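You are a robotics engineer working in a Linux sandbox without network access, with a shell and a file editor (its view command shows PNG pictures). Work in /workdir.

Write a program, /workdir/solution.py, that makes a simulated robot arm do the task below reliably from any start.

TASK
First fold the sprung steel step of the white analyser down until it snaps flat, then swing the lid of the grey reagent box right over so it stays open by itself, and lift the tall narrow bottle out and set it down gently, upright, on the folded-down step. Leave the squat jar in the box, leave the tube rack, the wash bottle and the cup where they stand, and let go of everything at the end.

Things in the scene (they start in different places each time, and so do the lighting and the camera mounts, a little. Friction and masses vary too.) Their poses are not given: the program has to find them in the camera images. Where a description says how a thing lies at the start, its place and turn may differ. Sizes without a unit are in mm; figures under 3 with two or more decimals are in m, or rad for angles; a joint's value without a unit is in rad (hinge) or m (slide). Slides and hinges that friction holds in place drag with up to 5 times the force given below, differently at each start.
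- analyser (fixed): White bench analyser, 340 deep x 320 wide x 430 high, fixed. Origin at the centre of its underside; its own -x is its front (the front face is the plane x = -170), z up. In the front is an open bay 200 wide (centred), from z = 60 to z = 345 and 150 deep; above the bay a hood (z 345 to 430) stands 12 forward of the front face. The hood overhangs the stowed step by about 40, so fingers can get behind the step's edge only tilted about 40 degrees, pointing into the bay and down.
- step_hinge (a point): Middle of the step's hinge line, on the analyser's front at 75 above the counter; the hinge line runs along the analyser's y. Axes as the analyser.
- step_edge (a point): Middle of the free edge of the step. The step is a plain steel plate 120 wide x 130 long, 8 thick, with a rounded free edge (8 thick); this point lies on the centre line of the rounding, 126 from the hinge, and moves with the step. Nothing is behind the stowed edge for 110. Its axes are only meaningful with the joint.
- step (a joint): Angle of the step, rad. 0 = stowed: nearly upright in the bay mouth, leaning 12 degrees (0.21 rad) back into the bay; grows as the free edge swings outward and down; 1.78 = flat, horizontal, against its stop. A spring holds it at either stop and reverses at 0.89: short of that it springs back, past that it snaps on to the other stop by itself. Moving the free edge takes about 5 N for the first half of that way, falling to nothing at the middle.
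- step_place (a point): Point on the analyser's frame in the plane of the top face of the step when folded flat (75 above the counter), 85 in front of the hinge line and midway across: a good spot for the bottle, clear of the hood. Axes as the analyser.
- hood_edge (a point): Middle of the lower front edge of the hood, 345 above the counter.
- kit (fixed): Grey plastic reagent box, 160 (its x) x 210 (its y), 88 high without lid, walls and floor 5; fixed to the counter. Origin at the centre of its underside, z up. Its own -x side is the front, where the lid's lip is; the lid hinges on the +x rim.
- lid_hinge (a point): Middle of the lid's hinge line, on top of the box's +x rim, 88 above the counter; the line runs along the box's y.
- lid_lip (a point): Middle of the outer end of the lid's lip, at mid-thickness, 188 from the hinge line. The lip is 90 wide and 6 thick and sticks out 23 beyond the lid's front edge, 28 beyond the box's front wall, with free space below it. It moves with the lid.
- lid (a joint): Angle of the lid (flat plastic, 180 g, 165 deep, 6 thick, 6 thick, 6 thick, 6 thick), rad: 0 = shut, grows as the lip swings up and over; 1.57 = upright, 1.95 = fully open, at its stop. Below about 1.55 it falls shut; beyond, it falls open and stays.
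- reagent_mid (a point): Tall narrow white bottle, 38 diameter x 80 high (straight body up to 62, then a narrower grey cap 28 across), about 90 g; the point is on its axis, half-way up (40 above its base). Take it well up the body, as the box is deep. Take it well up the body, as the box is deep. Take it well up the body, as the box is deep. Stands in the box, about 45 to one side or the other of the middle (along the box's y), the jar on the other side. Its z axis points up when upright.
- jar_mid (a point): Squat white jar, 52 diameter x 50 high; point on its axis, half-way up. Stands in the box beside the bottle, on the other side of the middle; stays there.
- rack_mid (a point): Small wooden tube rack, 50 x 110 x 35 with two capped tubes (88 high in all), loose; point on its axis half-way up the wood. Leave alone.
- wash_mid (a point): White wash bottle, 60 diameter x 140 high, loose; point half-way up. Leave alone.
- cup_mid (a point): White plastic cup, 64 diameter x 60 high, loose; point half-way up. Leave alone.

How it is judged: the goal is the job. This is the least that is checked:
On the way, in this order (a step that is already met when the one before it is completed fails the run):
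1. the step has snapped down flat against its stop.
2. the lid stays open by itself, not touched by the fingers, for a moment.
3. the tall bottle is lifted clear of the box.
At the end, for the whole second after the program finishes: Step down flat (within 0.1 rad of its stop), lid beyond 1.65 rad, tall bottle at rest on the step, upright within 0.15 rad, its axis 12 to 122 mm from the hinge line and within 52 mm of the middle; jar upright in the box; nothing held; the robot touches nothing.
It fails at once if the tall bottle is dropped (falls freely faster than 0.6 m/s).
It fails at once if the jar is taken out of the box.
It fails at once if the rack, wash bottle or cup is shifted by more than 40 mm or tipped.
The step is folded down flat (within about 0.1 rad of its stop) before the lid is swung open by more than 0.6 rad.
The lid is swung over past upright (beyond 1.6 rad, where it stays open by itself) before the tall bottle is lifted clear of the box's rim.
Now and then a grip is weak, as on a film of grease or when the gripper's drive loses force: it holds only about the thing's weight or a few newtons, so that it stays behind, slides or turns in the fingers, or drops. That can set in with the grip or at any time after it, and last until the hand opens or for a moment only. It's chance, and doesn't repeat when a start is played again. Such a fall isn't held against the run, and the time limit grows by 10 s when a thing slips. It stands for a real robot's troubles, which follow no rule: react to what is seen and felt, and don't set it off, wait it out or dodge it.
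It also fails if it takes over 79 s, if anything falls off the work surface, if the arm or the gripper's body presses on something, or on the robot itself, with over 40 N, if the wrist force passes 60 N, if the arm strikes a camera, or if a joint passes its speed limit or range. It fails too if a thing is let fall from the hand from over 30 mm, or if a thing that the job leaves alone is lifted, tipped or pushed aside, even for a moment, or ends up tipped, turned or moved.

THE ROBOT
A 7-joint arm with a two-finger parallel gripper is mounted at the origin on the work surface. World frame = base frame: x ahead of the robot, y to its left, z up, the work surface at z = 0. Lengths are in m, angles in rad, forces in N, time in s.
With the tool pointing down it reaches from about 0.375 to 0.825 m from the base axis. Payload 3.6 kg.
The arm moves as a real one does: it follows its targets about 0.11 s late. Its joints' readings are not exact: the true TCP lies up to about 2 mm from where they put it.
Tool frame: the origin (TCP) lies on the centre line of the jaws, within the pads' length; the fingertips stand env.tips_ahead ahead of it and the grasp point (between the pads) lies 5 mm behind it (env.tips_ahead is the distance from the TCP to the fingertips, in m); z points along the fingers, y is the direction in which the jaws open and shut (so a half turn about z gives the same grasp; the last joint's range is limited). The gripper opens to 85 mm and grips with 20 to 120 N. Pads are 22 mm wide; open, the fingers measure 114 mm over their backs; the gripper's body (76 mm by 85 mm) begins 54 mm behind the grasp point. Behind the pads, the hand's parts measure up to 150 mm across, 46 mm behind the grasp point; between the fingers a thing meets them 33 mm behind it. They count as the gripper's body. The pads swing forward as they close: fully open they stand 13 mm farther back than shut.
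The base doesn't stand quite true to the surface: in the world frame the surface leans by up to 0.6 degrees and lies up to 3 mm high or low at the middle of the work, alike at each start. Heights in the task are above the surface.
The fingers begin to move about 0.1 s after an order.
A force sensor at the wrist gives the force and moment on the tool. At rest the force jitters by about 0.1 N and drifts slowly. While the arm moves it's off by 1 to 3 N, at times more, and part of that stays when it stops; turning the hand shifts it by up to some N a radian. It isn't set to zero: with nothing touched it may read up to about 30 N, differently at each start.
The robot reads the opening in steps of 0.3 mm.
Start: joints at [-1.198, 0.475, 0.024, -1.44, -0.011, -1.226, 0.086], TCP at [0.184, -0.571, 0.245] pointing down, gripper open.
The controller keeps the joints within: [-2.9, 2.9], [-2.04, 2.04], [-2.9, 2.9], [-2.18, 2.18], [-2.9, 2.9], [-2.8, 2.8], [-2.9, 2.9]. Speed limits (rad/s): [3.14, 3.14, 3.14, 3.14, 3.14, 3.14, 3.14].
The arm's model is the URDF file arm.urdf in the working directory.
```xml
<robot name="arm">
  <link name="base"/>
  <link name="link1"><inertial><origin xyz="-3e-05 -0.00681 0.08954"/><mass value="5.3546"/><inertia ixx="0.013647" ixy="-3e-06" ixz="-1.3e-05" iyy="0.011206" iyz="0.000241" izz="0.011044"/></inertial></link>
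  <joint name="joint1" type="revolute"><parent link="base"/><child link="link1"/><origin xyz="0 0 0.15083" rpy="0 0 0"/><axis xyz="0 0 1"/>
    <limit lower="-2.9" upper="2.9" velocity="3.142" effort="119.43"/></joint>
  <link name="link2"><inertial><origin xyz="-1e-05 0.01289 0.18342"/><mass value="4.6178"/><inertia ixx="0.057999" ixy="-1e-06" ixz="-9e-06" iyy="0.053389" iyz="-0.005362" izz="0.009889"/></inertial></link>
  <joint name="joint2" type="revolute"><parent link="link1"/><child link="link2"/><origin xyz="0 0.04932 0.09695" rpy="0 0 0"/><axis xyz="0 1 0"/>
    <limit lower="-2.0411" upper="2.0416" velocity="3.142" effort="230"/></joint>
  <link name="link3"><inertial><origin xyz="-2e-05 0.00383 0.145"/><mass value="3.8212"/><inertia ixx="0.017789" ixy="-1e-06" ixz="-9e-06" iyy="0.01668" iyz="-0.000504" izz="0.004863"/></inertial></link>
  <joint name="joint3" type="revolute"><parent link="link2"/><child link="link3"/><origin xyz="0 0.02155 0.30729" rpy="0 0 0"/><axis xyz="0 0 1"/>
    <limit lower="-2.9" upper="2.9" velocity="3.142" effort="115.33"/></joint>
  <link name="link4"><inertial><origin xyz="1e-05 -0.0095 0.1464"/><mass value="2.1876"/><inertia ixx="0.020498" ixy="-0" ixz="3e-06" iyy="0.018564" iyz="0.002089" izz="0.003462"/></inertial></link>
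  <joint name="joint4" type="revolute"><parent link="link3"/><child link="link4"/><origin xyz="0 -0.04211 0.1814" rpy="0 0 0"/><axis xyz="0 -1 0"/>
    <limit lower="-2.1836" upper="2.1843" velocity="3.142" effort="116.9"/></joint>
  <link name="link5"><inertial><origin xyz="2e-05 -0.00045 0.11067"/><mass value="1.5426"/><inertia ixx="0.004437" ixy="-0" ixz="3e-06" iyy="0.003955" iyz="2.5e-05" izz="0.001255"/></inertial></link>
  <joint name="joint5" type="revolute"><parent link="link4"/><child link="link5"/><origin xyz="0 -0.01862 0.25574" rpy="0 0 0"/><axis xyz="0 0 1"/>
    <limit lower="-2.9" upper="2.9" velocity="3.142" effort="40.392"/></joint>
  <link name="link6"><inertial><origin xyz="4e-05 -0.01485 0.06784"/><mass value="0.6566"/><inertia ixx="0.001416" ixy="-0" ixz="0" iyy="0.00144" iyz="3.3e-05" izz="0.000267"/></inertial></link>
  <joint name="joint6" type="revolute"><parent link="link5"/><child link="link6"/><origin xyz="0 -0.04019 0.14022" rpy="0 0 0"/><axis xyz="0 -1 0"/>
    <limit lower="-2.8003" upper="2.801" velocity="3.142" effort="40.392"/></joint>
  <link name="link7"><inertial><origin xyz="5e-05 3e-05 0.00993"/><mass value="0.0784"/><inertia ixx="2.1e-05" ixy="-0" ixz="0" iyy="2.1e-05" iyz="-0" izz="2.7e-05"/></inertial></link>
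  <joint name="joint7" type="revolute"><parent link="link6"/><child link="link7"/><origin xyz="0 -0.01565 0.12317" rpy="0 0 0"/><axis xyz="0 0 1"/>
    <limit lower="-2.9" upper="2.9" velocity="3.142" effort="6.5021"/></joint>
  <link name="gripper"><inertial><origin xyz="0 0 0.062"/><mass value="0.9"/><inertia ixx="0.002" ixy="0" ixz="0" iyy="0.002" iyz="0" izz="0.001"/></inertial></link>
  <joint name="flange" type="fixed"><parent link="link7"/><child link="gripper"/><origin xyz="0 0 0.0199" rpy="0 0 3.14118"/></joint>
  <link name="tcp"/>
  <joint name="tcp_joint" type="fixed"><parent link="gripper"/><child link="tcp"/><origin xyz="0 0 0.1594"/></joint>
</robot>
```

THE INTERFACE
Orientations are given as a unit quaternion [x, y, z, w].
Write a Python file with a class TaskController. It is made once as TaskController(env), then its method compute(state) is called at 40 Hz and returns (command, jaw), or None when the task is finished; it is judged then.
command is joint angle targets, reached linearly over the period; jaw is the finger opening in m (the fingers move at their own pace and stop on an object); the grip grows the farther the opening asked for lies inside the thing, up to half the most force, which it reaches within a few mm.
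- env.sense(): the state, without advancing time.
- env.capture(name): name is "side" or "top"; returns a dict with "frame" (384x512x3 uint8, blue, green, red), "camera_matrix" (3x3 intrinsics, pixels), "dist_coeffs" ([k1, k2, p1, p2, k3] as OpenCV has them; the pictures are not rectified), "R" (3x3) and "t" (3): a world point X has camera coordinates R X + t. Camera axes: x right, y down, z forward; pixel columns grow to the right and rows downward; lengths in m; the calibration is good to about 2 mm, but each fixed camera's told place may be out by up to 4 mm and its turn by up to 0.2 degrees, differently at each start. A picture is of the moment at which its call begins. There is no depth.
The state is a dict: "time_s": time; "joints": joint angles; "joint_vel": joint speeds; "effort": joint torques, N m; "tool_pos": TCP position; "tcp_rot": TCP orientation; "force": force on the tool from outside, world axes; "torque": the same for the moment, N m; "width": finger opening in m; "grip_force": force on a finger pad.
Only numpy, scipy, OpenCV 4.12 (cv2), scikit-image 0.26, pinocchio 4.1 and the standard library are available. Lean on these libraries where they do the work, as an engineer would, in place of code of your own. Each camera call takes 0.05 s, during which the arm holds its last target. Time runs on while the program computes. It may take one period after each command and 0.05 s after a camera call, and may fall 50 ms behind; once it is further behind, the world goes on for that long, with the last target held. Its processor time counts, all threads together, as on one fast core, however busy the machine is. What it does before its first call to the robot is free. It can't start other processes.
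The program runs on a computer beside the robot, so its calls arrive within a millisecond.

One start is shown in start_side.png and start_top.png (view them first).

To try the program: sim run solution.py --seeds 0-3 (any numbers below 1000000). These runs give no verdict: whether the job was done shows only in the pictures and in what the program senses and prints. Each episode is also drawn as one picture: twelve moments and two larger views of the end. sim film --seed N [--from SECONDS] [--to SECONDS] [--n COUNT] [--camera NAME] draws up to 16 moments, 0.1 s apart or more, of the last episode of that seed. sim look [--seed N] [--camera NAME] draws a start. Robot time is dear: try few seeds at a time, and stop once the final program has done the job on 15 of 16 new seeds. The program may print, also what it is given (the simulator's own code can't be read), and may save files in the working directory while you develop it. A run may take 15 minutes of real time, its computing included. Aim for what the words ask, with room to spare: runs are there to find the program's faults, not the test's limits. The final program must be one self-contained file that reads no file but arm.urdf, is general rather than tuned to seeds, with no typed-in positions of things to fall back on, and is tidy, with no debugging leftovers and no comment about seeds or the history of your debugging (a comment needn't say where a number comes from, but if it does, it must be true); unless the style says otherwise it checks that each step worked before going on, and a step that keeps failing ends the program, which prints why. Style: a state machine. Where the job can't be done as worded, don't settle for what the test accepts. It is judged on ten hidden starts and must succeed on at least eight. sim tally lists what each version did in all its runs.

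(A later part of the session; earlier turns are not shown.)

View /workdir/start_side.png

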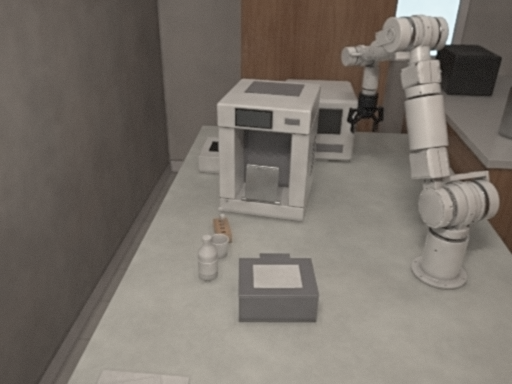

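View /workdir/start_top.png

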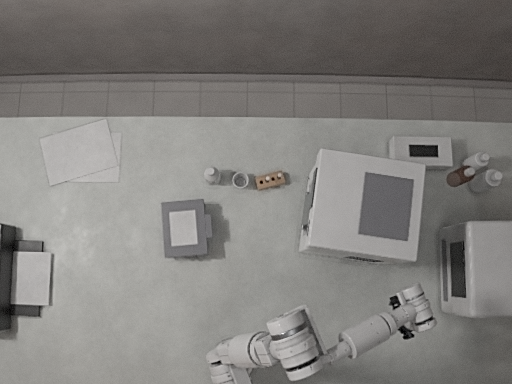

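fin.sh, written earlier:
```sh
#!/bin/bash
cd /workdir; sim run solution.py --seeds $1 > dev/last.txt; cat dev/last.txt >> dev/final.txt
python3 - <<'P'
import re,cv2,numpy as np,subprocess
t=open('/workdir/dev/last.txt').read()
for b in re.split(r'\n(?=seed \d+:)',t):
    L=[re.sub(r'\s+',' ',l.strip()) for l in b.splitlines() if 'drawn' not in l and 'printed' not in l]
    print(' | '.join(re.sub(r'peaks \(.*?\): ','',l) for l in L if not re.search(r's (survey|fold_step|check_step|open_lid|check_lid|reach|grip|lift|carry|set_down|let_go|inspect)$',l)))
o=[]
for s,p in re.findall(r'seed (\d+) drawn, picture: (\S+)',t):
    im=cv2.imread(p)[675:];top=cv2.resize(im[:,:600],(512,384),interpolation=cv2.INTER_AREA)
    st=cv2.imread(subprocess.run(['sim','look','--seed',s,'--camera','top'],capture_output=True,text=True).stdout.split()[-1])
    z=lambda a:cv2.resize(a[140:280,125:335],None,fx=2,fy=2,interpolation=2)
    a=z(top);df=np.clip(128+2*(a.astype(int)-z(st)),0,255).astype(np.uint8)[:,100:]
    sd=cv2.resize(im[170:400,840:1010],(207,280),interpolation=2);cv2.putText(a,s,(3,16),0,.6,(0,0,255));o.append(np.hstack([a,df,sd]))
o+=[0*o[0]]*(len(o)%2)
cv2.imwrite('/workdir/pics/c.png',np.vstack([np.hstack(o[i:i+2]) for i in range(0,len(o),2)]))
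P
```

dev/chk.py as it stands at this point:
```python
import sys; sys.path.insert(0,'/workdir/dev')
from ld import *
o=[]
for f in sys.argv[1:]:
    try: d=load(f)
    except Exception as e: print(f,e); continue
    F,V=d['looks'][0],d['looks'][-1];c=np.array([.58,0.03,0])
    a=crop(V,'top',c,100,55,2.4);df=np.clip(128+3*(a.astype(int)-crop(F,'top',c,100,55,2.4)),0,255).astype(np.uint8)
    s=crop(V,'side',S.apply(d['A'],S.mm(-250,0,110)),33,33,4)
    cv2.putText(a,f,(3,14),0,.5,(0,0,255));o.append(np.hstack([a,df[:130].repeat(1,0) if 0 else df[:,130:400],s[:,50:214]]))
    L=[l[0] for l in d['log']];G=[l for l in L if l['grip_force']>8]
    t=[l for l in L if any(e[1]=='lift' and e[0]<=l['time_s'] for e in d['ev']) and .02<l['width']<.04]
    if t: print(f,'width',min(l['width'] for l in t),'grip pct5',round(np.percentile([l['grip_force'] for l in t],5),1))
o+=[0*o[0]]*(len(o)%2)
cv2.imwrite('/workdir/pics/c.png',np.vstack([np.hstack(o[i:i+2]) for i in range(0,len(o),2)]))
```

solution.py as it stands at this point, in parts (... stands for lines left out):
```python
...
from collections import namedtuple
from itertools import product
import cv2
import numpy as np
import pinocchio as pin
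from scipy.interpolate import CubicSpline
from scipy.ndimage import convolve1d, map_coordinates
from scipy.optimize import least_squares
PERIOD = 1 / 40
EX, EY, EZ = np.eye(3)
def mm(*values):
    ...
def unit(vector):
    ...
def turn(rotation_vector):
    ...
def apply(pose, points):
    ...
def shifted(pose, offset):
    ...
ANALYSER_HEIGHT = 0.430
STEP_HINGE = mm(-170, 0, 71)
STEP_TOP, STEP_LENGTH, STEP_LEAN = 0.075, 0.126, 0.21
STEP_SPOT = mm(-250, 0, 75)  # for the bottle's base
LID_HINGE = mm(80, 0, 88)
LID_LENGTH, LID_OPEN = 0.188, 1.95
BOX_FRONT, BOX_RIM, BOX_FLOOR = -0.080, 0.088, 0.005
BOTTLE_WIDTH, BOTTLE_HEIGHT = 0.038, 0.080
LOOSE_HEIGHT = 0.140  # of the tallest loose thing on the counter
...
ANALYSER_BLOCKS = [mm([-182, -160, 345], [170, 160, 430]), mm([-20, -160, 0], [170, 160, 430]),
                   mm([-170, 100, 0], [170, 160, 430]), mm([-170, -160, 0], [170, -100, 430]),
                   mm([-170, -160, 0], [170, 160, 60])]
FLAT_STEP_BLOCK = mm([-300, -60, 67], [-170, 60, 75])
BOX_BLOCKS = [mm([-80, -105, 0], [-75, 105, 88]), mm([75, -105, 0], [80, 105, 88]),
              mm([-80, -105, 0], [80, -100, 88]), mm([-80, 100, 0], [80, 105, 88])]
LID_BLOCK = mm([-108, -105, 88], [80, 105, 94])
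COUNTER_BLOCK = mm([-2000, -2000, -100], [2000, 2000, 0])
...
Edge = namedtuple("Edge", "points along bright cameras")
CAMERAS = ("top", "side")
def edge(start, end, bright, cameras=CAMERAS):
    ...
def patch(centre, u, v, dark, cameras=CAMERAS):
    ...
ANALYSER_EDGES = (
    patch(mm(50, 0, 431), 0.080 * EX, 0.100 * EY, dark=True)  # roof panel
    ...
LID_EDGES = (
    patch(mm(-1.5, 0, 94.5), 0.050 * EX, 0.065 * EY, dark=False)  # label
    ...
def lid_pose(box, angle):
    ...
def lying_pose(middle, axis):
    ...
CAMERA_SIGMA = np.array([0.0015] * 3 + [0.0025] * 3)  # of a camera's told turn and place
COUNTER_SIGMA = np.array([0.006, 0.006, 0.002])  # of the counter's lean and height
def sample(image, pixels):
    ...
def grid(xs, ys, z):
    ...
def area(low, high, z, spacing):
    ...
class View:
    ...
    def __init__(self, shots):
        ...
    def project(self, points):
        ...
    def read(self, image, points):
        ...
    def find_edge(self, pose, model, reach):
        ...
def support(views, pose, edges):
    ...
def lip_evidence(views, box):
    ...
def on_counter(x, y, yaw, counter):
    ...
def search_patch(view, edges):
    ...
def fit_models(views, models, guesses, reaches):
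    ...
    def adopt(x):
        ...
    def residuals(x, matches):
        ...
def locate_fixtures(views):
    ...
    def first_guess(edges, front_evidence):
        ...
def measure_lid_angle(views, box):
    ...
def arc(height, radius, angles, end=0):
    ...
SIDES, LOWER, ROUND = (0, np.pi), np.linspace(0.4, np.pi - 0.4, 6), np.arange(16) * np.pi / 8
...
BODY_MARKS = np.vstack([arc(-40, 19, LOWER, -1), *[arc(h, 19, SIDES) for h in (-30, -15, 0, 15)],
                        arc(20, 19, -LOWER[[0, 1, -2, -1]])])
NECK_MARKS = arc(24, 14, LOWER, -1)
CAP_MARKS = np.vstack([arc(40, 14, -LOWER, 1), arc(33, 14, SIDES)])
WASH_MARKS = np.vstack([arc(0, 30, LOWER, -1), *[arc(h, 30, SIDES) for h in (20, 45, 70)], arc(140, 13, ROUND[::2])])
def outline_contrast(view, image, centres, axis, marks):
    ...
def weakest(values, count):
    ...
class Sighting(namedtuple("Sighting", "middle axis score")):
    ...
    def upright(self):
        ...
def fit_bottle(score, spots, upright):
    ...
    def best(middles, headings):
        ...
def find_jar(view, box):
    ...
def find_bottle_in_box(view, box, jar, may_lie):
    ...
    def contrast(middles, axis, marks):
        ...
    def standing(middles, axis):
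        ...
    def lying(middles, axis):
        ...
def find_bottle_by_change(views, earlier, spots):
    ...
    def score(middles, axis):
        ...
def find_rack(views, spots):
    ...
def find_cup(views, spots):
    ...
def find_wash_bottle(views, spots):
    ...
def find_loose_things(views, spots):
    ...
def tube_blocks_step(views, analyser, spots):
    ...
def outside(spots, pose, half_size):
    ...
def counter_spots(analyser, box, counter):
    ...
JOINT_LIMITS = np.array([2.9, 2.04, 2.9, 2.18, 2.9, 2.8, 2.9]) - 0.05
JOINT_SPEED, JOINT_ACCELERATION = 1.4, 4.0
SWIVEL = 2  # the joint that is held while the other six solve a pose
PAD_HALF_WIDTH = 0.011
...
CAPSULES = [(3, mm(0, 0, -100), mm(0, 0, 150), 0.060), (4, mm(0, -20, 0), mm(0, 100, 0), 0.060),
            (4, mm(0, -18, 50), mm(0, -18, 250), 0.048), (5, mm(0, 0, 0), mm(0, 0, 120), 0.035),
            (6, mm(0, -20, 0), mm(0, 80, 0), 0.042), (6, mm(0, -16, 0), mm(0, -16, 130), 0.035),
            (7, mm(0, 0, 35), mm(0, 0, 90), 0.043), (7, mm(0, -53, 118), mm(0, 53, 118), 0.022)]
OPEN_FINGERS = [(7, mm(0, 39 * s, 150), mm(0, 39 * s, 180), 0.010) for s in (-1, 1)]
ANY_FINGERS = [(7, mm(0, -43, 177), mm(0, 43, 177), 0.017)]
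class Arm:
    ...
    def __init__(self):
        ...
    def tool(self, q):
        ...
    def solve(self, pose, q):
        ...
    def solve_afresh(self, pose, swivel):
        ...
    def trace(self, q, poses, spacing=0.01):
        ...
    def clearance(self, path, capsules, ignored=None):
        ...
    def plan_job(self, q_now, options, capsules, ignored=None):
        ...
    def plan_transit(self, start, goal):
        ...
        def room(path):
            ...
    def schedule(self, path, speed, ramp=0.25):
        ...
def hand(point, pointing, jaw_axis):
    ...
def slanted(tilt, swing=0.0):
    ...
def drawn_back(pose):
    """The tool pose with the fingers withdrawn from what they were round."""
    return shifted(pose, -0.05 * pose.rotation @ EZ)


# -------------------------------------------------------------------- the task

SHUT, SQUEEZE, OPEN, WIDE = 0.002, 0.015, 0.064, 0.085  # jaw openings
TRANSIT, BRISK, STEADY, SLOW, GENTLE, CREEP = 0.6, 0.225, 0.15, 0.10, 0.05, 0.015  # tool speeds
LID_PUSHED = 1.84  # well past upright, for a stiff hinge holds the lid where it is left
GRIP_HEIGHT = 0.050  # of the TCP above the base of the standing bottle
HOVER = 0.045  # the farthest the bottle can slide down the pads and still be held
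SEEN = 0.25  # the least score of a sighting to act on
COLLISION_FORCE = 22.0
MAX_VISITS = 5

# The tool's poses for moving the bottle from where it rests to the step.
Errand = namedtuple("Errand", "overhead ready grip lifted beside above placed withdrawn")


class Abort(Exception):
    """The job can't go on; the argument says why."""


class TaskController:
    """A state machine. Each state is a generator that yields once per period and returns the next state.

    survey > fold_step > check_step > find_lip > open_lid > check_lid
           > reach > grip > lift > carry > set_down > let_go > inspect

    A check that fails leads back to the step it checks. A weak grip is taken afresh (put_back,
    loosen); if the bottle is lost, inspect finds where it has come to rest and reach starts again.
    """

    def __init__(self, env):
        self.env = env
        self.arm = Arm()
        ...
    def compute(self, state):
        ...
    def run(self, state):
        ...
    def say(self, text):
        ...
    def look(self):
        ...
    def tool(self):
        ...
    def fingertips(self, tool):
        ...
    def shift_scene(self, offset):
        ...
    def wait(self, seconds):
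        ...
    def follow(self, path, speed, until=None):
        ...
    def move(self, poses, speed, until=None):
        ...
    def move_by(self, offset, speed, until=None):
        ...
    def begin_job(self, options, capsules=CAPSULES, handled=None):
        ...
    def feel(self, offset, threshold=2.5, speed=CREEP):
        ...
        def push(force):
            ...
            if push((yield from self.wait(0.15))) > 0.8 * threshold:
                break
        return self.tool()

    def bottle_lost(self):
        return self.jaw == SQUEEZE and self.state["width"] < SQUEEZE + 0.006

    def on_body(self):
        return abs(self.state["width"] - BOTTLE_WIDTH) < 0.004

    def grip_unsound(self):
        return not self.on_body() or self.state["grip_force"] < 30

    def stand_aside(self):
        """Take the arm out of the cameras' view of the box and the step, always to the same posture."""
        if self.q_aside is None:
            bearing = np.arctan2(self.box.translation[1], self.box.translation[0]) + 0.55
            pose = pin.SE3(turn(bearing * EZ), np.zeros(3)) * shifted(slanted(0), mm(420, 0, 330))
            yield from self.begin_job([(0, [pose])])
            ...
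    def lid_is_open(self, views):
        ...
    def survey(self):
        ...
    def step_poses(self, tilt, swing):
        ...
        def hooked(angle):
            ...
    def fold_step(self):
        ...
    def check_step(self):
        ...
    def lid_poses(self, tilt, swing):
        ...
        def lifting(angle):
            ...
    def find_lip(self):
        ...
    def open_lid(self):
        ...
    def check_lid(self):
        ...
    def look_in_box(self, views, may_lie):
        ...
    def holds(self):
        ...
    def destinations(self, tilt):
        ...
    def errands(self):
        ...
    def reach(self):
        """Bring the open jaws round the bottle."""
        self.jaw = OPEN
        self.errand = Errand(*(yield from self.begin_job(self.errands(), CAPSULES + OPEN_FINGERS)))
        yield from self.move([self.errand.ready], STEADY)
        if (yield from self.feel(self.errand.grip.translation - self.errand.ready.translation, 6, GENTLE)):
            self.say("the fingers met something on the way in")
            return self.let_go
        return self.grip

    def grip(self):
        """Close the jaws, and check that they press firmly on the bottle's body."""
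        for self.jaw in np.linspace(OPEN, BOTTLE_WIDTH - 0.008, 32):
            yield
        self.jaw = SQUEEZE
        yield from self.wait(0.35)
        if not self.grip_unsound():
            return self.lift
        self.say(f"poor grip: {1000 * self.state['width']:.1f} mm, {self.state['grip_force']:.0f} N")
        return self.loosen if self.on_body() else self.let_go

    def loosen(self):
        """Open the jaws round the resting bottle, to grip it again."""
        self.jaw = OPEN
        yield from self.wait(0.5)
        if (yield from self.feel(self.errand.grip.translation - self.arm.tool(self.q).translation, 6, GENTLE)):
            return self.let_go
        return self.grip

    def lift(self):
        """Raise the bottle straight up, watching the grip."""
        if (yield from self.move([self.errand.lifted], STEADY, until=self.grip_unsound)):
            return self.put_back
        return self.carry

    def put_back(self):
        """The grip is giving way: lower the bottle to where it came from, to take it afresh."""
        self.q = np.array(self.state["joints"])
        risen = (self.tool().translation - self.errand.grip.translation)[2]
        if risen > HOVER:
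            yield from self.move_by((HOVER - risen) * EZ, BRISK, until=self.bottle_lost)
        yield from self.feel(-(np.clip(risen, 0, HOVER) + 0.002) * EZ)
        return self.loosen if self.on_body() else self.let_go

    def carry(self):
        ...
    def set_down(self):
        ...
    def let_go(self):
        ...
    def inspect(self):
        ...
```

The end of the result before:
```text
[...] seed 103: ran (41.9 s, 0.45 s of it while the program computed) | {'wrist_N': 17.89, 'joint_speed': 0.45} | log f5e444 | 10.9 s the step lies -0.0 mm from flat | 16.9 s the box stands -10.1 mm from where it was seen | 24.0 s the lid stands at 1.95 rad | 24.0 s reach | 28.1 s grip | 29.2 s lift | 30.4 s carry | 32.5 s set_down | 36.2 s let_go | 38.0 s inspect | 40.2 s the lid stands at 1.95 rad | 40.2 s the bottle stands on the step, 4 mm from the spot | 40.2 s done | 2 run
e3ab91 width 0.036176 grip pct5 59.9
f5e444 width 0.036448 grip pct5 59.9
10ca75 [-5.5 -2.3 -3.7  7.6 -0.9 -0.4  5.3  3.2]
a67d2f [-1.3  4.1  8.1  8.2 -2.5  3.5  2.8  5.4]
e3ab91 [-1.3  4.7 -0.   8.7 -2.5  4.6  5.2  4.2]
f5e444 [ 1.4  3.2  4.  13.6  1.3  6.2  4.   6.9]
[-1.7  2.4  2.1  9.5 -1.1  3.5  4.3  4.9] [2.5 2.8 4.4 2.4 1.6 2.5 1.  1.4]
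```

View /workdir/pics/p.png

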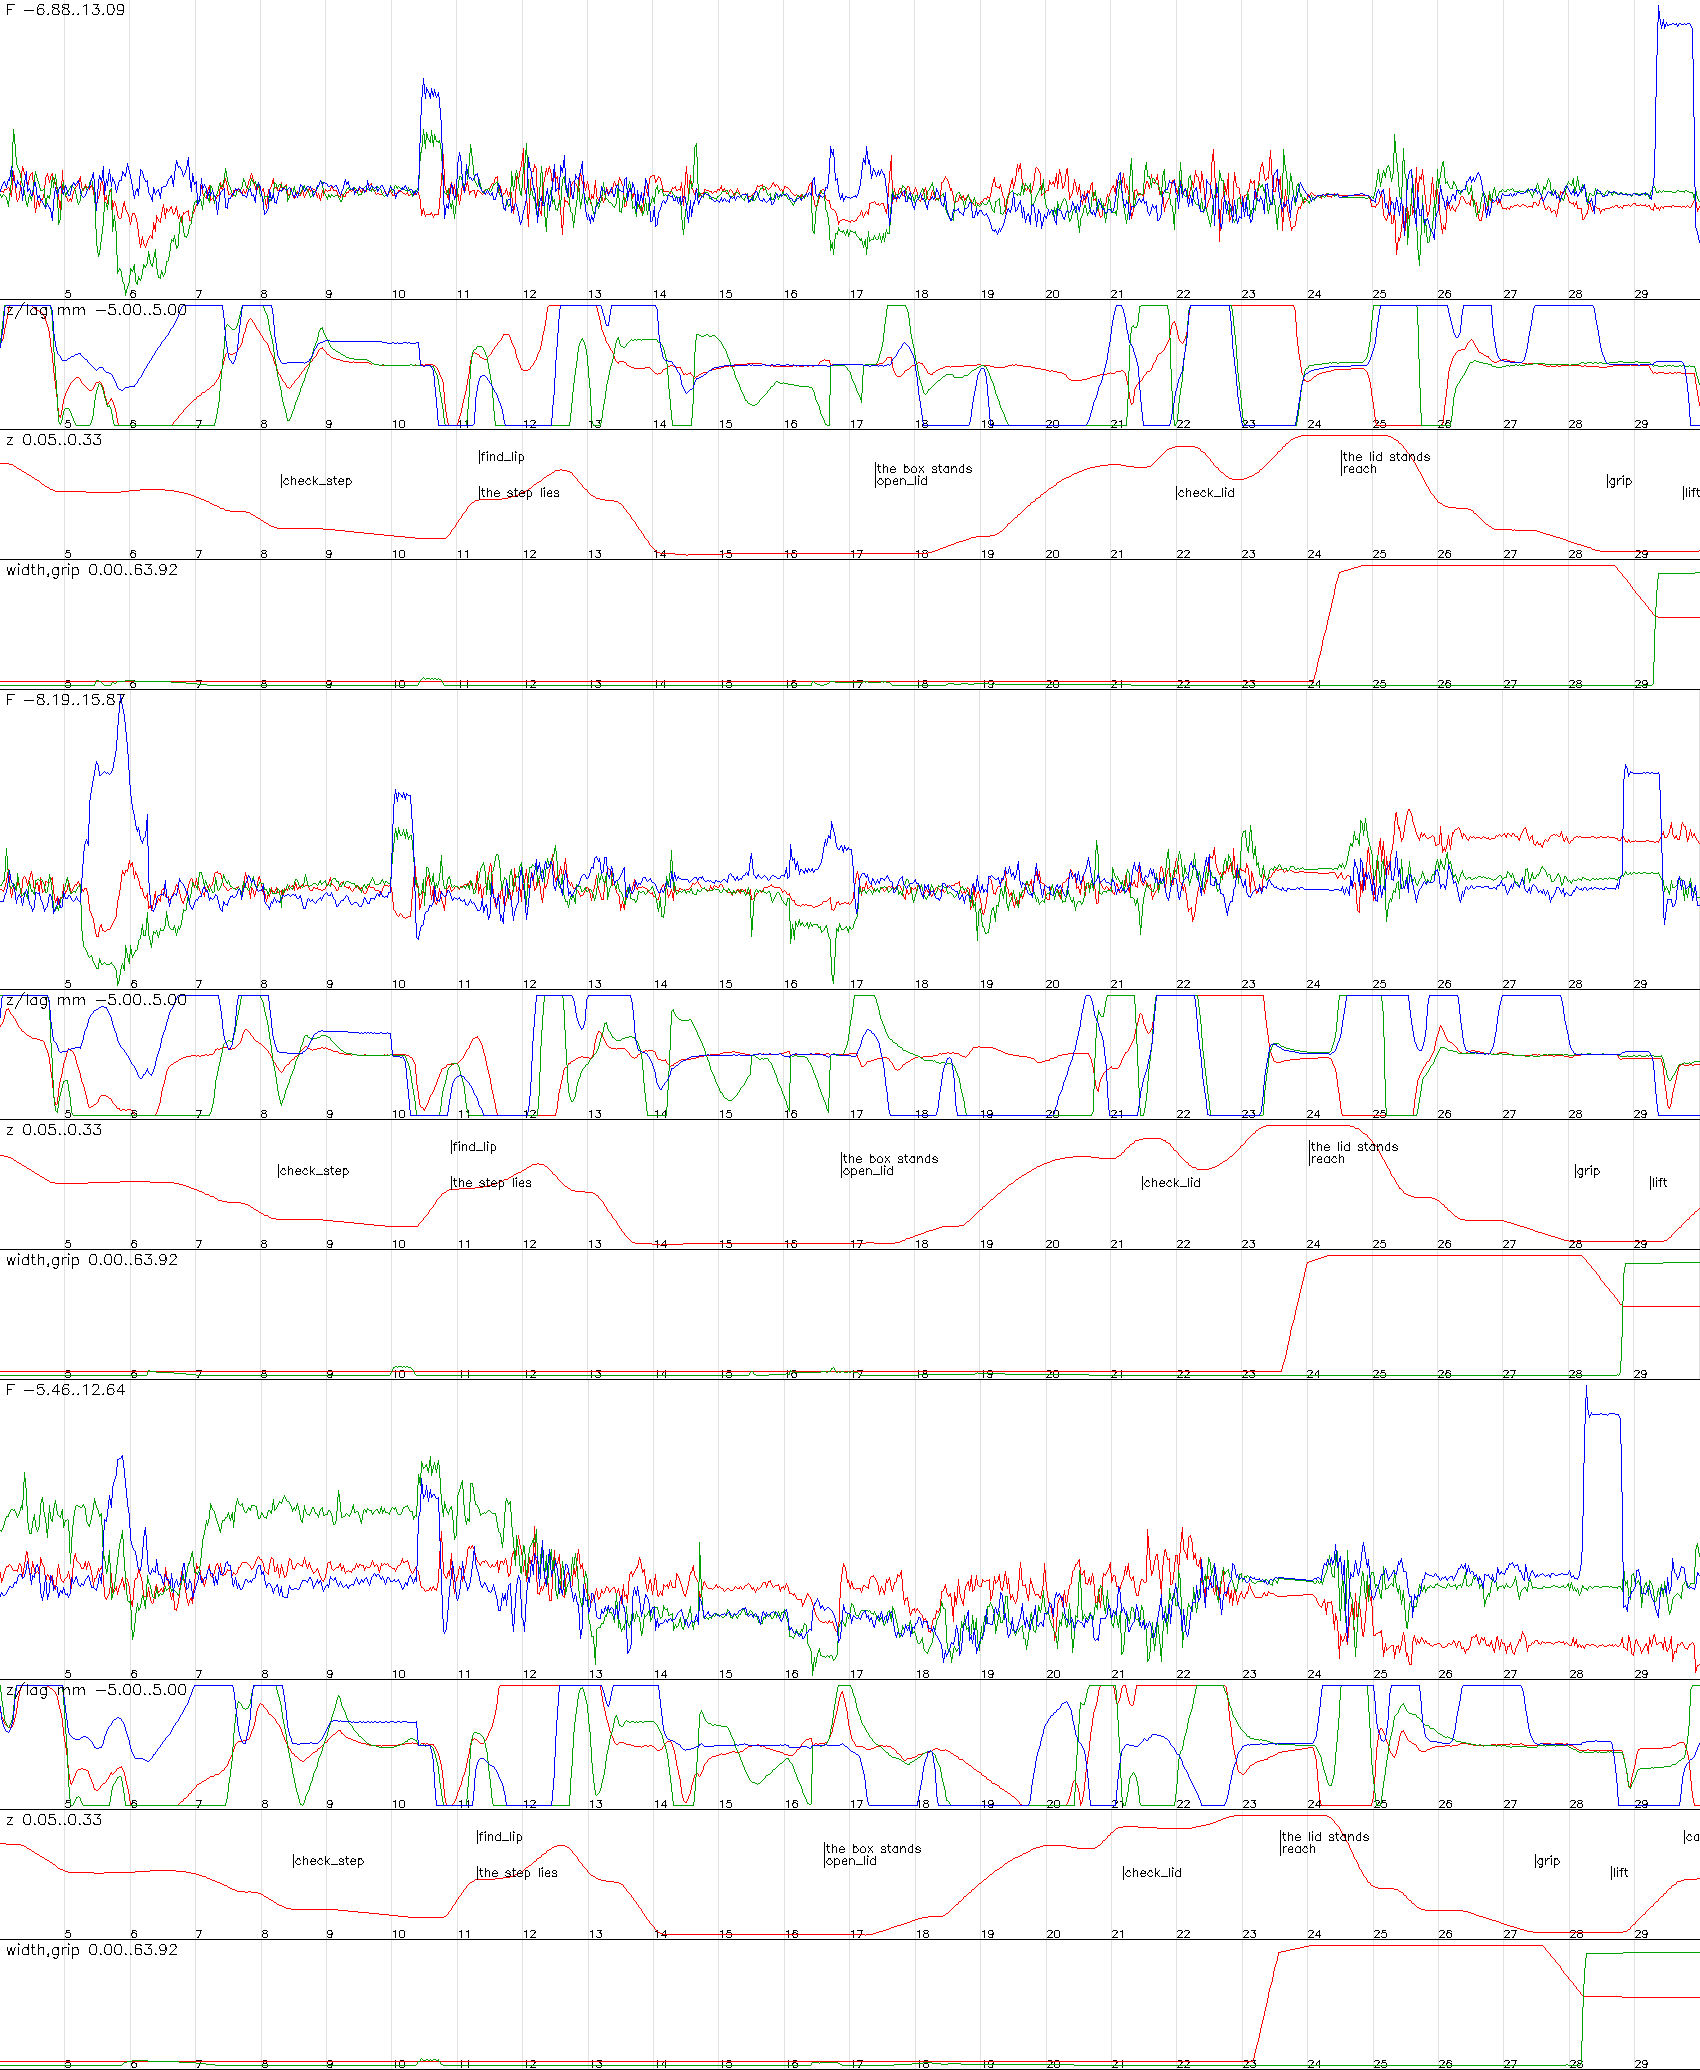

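```bash
cd /workdir; python3 - <<'E'
s=open('solution.py').read()
def rep(a,b,n=1):
    global s
    assert s.count(a)==n,(a,s.count(a))
    s=s.replace(a,b)
a=s.index("    def loosen(self)"); b=s.index("    def lift(self)")
s=s[:a]+s[b:]
rep("return self.loosen if self.on_body() else self.let_go","return self.let_go",2)
rep('''    def on_body(self):
        return abs(self.state["width"] - BOTTLE_WIDTH) < 0.004

    def grip_unsound(self):
        return not self.on_body() or self.state["grip_force"] < 30
''','''    def grip_unsound(self):
        """True unless the pads press firmly on the full width of the bottle's body."""
        return abs(self.state["width"] - BOTTLE_WIDTH) > 0.004 or self.state["grip_force"] < 30
''')
rep("""A weak grip is taken afresh (put_back,
    loosen); if the bottle is lost, inspect finds where it has come to rest and reach starts again.""","""A grip that is weak or lost leads, by
    put_back or let_go, to inspect, which finds where the bottle has come to rest for a new reach.""")
rep("Close the jaws, and check that they press firmly on the bottle's body.","Close the jaws gently, and check the grip.")
open('solution.py','w').write(s)
t=open('dev/fin.sh').read()
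a=t.index("    im=cv2.imread(p)[675:]"); b=t.index("o+=[0*o[0]]")
t=t[:a]+'''    im=cv2.imread(p)[675:];T=re.search(rf'seed {s}: \\D*([\\d.]+)',t).group(1)
    two=cv2.imread(subprocess.run(['sim','film','--seed',s,'--from','0','--to',T,'--n','2','--camera','top'],capture_output=True,text=True).stdout.split()[-1])
    w=300;z=lambda a,k:cv2.resize(a[int(82*k):int(164*k),int(73*k):int(196*k)],(420,280),interpolation=2)
    a=z(im[:,:600],2);df=np.clip(128+2*(z(two[:225,w:2*w],1).astype(int)-z(two[:225,:w],1)),0,255).astype(np.uint8)[:,100:]
    sd=cv2.resize(im[170:400,840:1010],(207,280),interpolation=2);cv2.putText(a,s,(3,16),0,.6,(0,0,255));o.append(np.hstack([a,df,sd]))
'''+t[b:]
open('dev/fin.sh','w').write(t)
E
dev/fin.sh 200-207; python3 -c "
import cv2,glob;print([(g,cv2.imread(g).shape) for g in glob.glob('/workdir/pics/part*200*')])"
```

View /workdir/pics/c.png

```text
seed 200: ran (52.3 s, 1.8 s of it while the program computed) | {'wrist_N': 9.22, 'joint_speed': 0.45} | 11.1 s the step lies -0.6 mm from flat | 16.5 s the box stands -3.4 mm from where it was seen | 23.5 s the lid stands at 1.96 rad | 29.0 s poor grip: 37.8 mm, 6 N | 33.3 s the lid stands at 1.96 rad | 33.3 s the bottle stands at [0.601 0.252 0.048] | 50.7 s the lid stands at 1.95 rad | 50.7 s the bottle stands on the step, 2 mm from the spot | 50.7 s done
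seed 201: ran (41.86 s, 0.51 s of it while the program computed) | {'wrist_N': 15.29, 'joint_speed': 0.45} | 11.1 s the step lies -1.3 mm from flat | 16.4 s the box stands -6.2 mm from where it was seen | 23.4 s the lid stands at 1.95 rad | 40.2 s the lid stands at 1.95 rad | 40.2 s the bottle stands on the step, 2 mm from the spot | 40.2 s done
seed 202: ran (42.89 s, 0.54 s of it while the program computed) | {'wrist_N': 10.75, 'joint_speed': 0.44} | 11.1 s the step lies -2.5 mm from flat | 17.5 s the box stands -6.3 mm from where it was seen | 24.3 s the lid stands at 1.94 rad | 41.2 s the lid stands at 1.94 rad | 41.2 s the bottle stands on the step, 4 mm from the spot | 41.2 s done
seed 203: ran (42.14 s, 0.54 s of it while the program computed) | {'wrist_N': 10.39, 'joint_speed': 0.46} | 11.1 s the step lies -1.5 mm from flat | 16.4 s the box stands -5.1 mm from where it was seen | 23.4 s the lid stands at 1.95 rad | 40.5 s the lid stands at 1.95 rad | 40.5 s the bottle stands on the step, 5 mm from the spot | 40.5 s done
seed 204: ran (43.34 s, 0.57 s of it while the program computed) | {'wrist_N': 9.82, 'joint_speed': 0.45} | 11.0 s the step lies -0.8 mm from flat | 17.6 s the box stands -2.4 mm from where it was seen | 24.5 s the lid stands at 1.96 rad | 41.7 s the lid stands at 1.96 rad | 41.7 s the bottle stands on the step, 3 mm from the spot | 41.7 s done
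seed 205: ran (42.48 s, 0.48 s of it while the program computed) | {'wrist_N': 9.28, 'joint_speed': 0.46} | 11.2 s the step lies -2.1 mm from flat | 17.1 s the box stands -3.2 mm from where it was seen | 24.1 s the lid stands at 1.96 rad | 40.8 s the lid stands at 1.96 rad | 40.8 s the bottle stands on the step, 2 mm from the spot | 40.8 s done
seed 206: ran (42.08 s, 0.46 s of it while the program computed) | {'wrist_N': 10.59, 'joint_speed': 0.45} | 11.1 s the step lies -0.9 mm from flat | 17.0 s the box stands -3.6 mm from where it was seen | 24.2 s the lid stands at 1.95 rad | 40.5 s the lid stands at 1.95 rad | 40.5 s the bottle stands on the step, 1 mm from the spot | 40.5 s done
seed 207: ran (41.72 s, 0.52 s of it while the program computed) | {'wrist_N': 11.85, 'joint_speed': 0.46} | 10.9 s the step lies -0.9 mm from flat | 16.5 s the box stands -2.5 mm from where it was seen | 23.5 s the lid stands at 1.96 rad | 40.1 s the lid stands at 1.96 rad | 40.1 s the bottle stands on the step, 9 mm from the spot | 40.1 s done | 8 run
[('/workdir/pics/part_1_200.png', (450, 1200, 3))]
```

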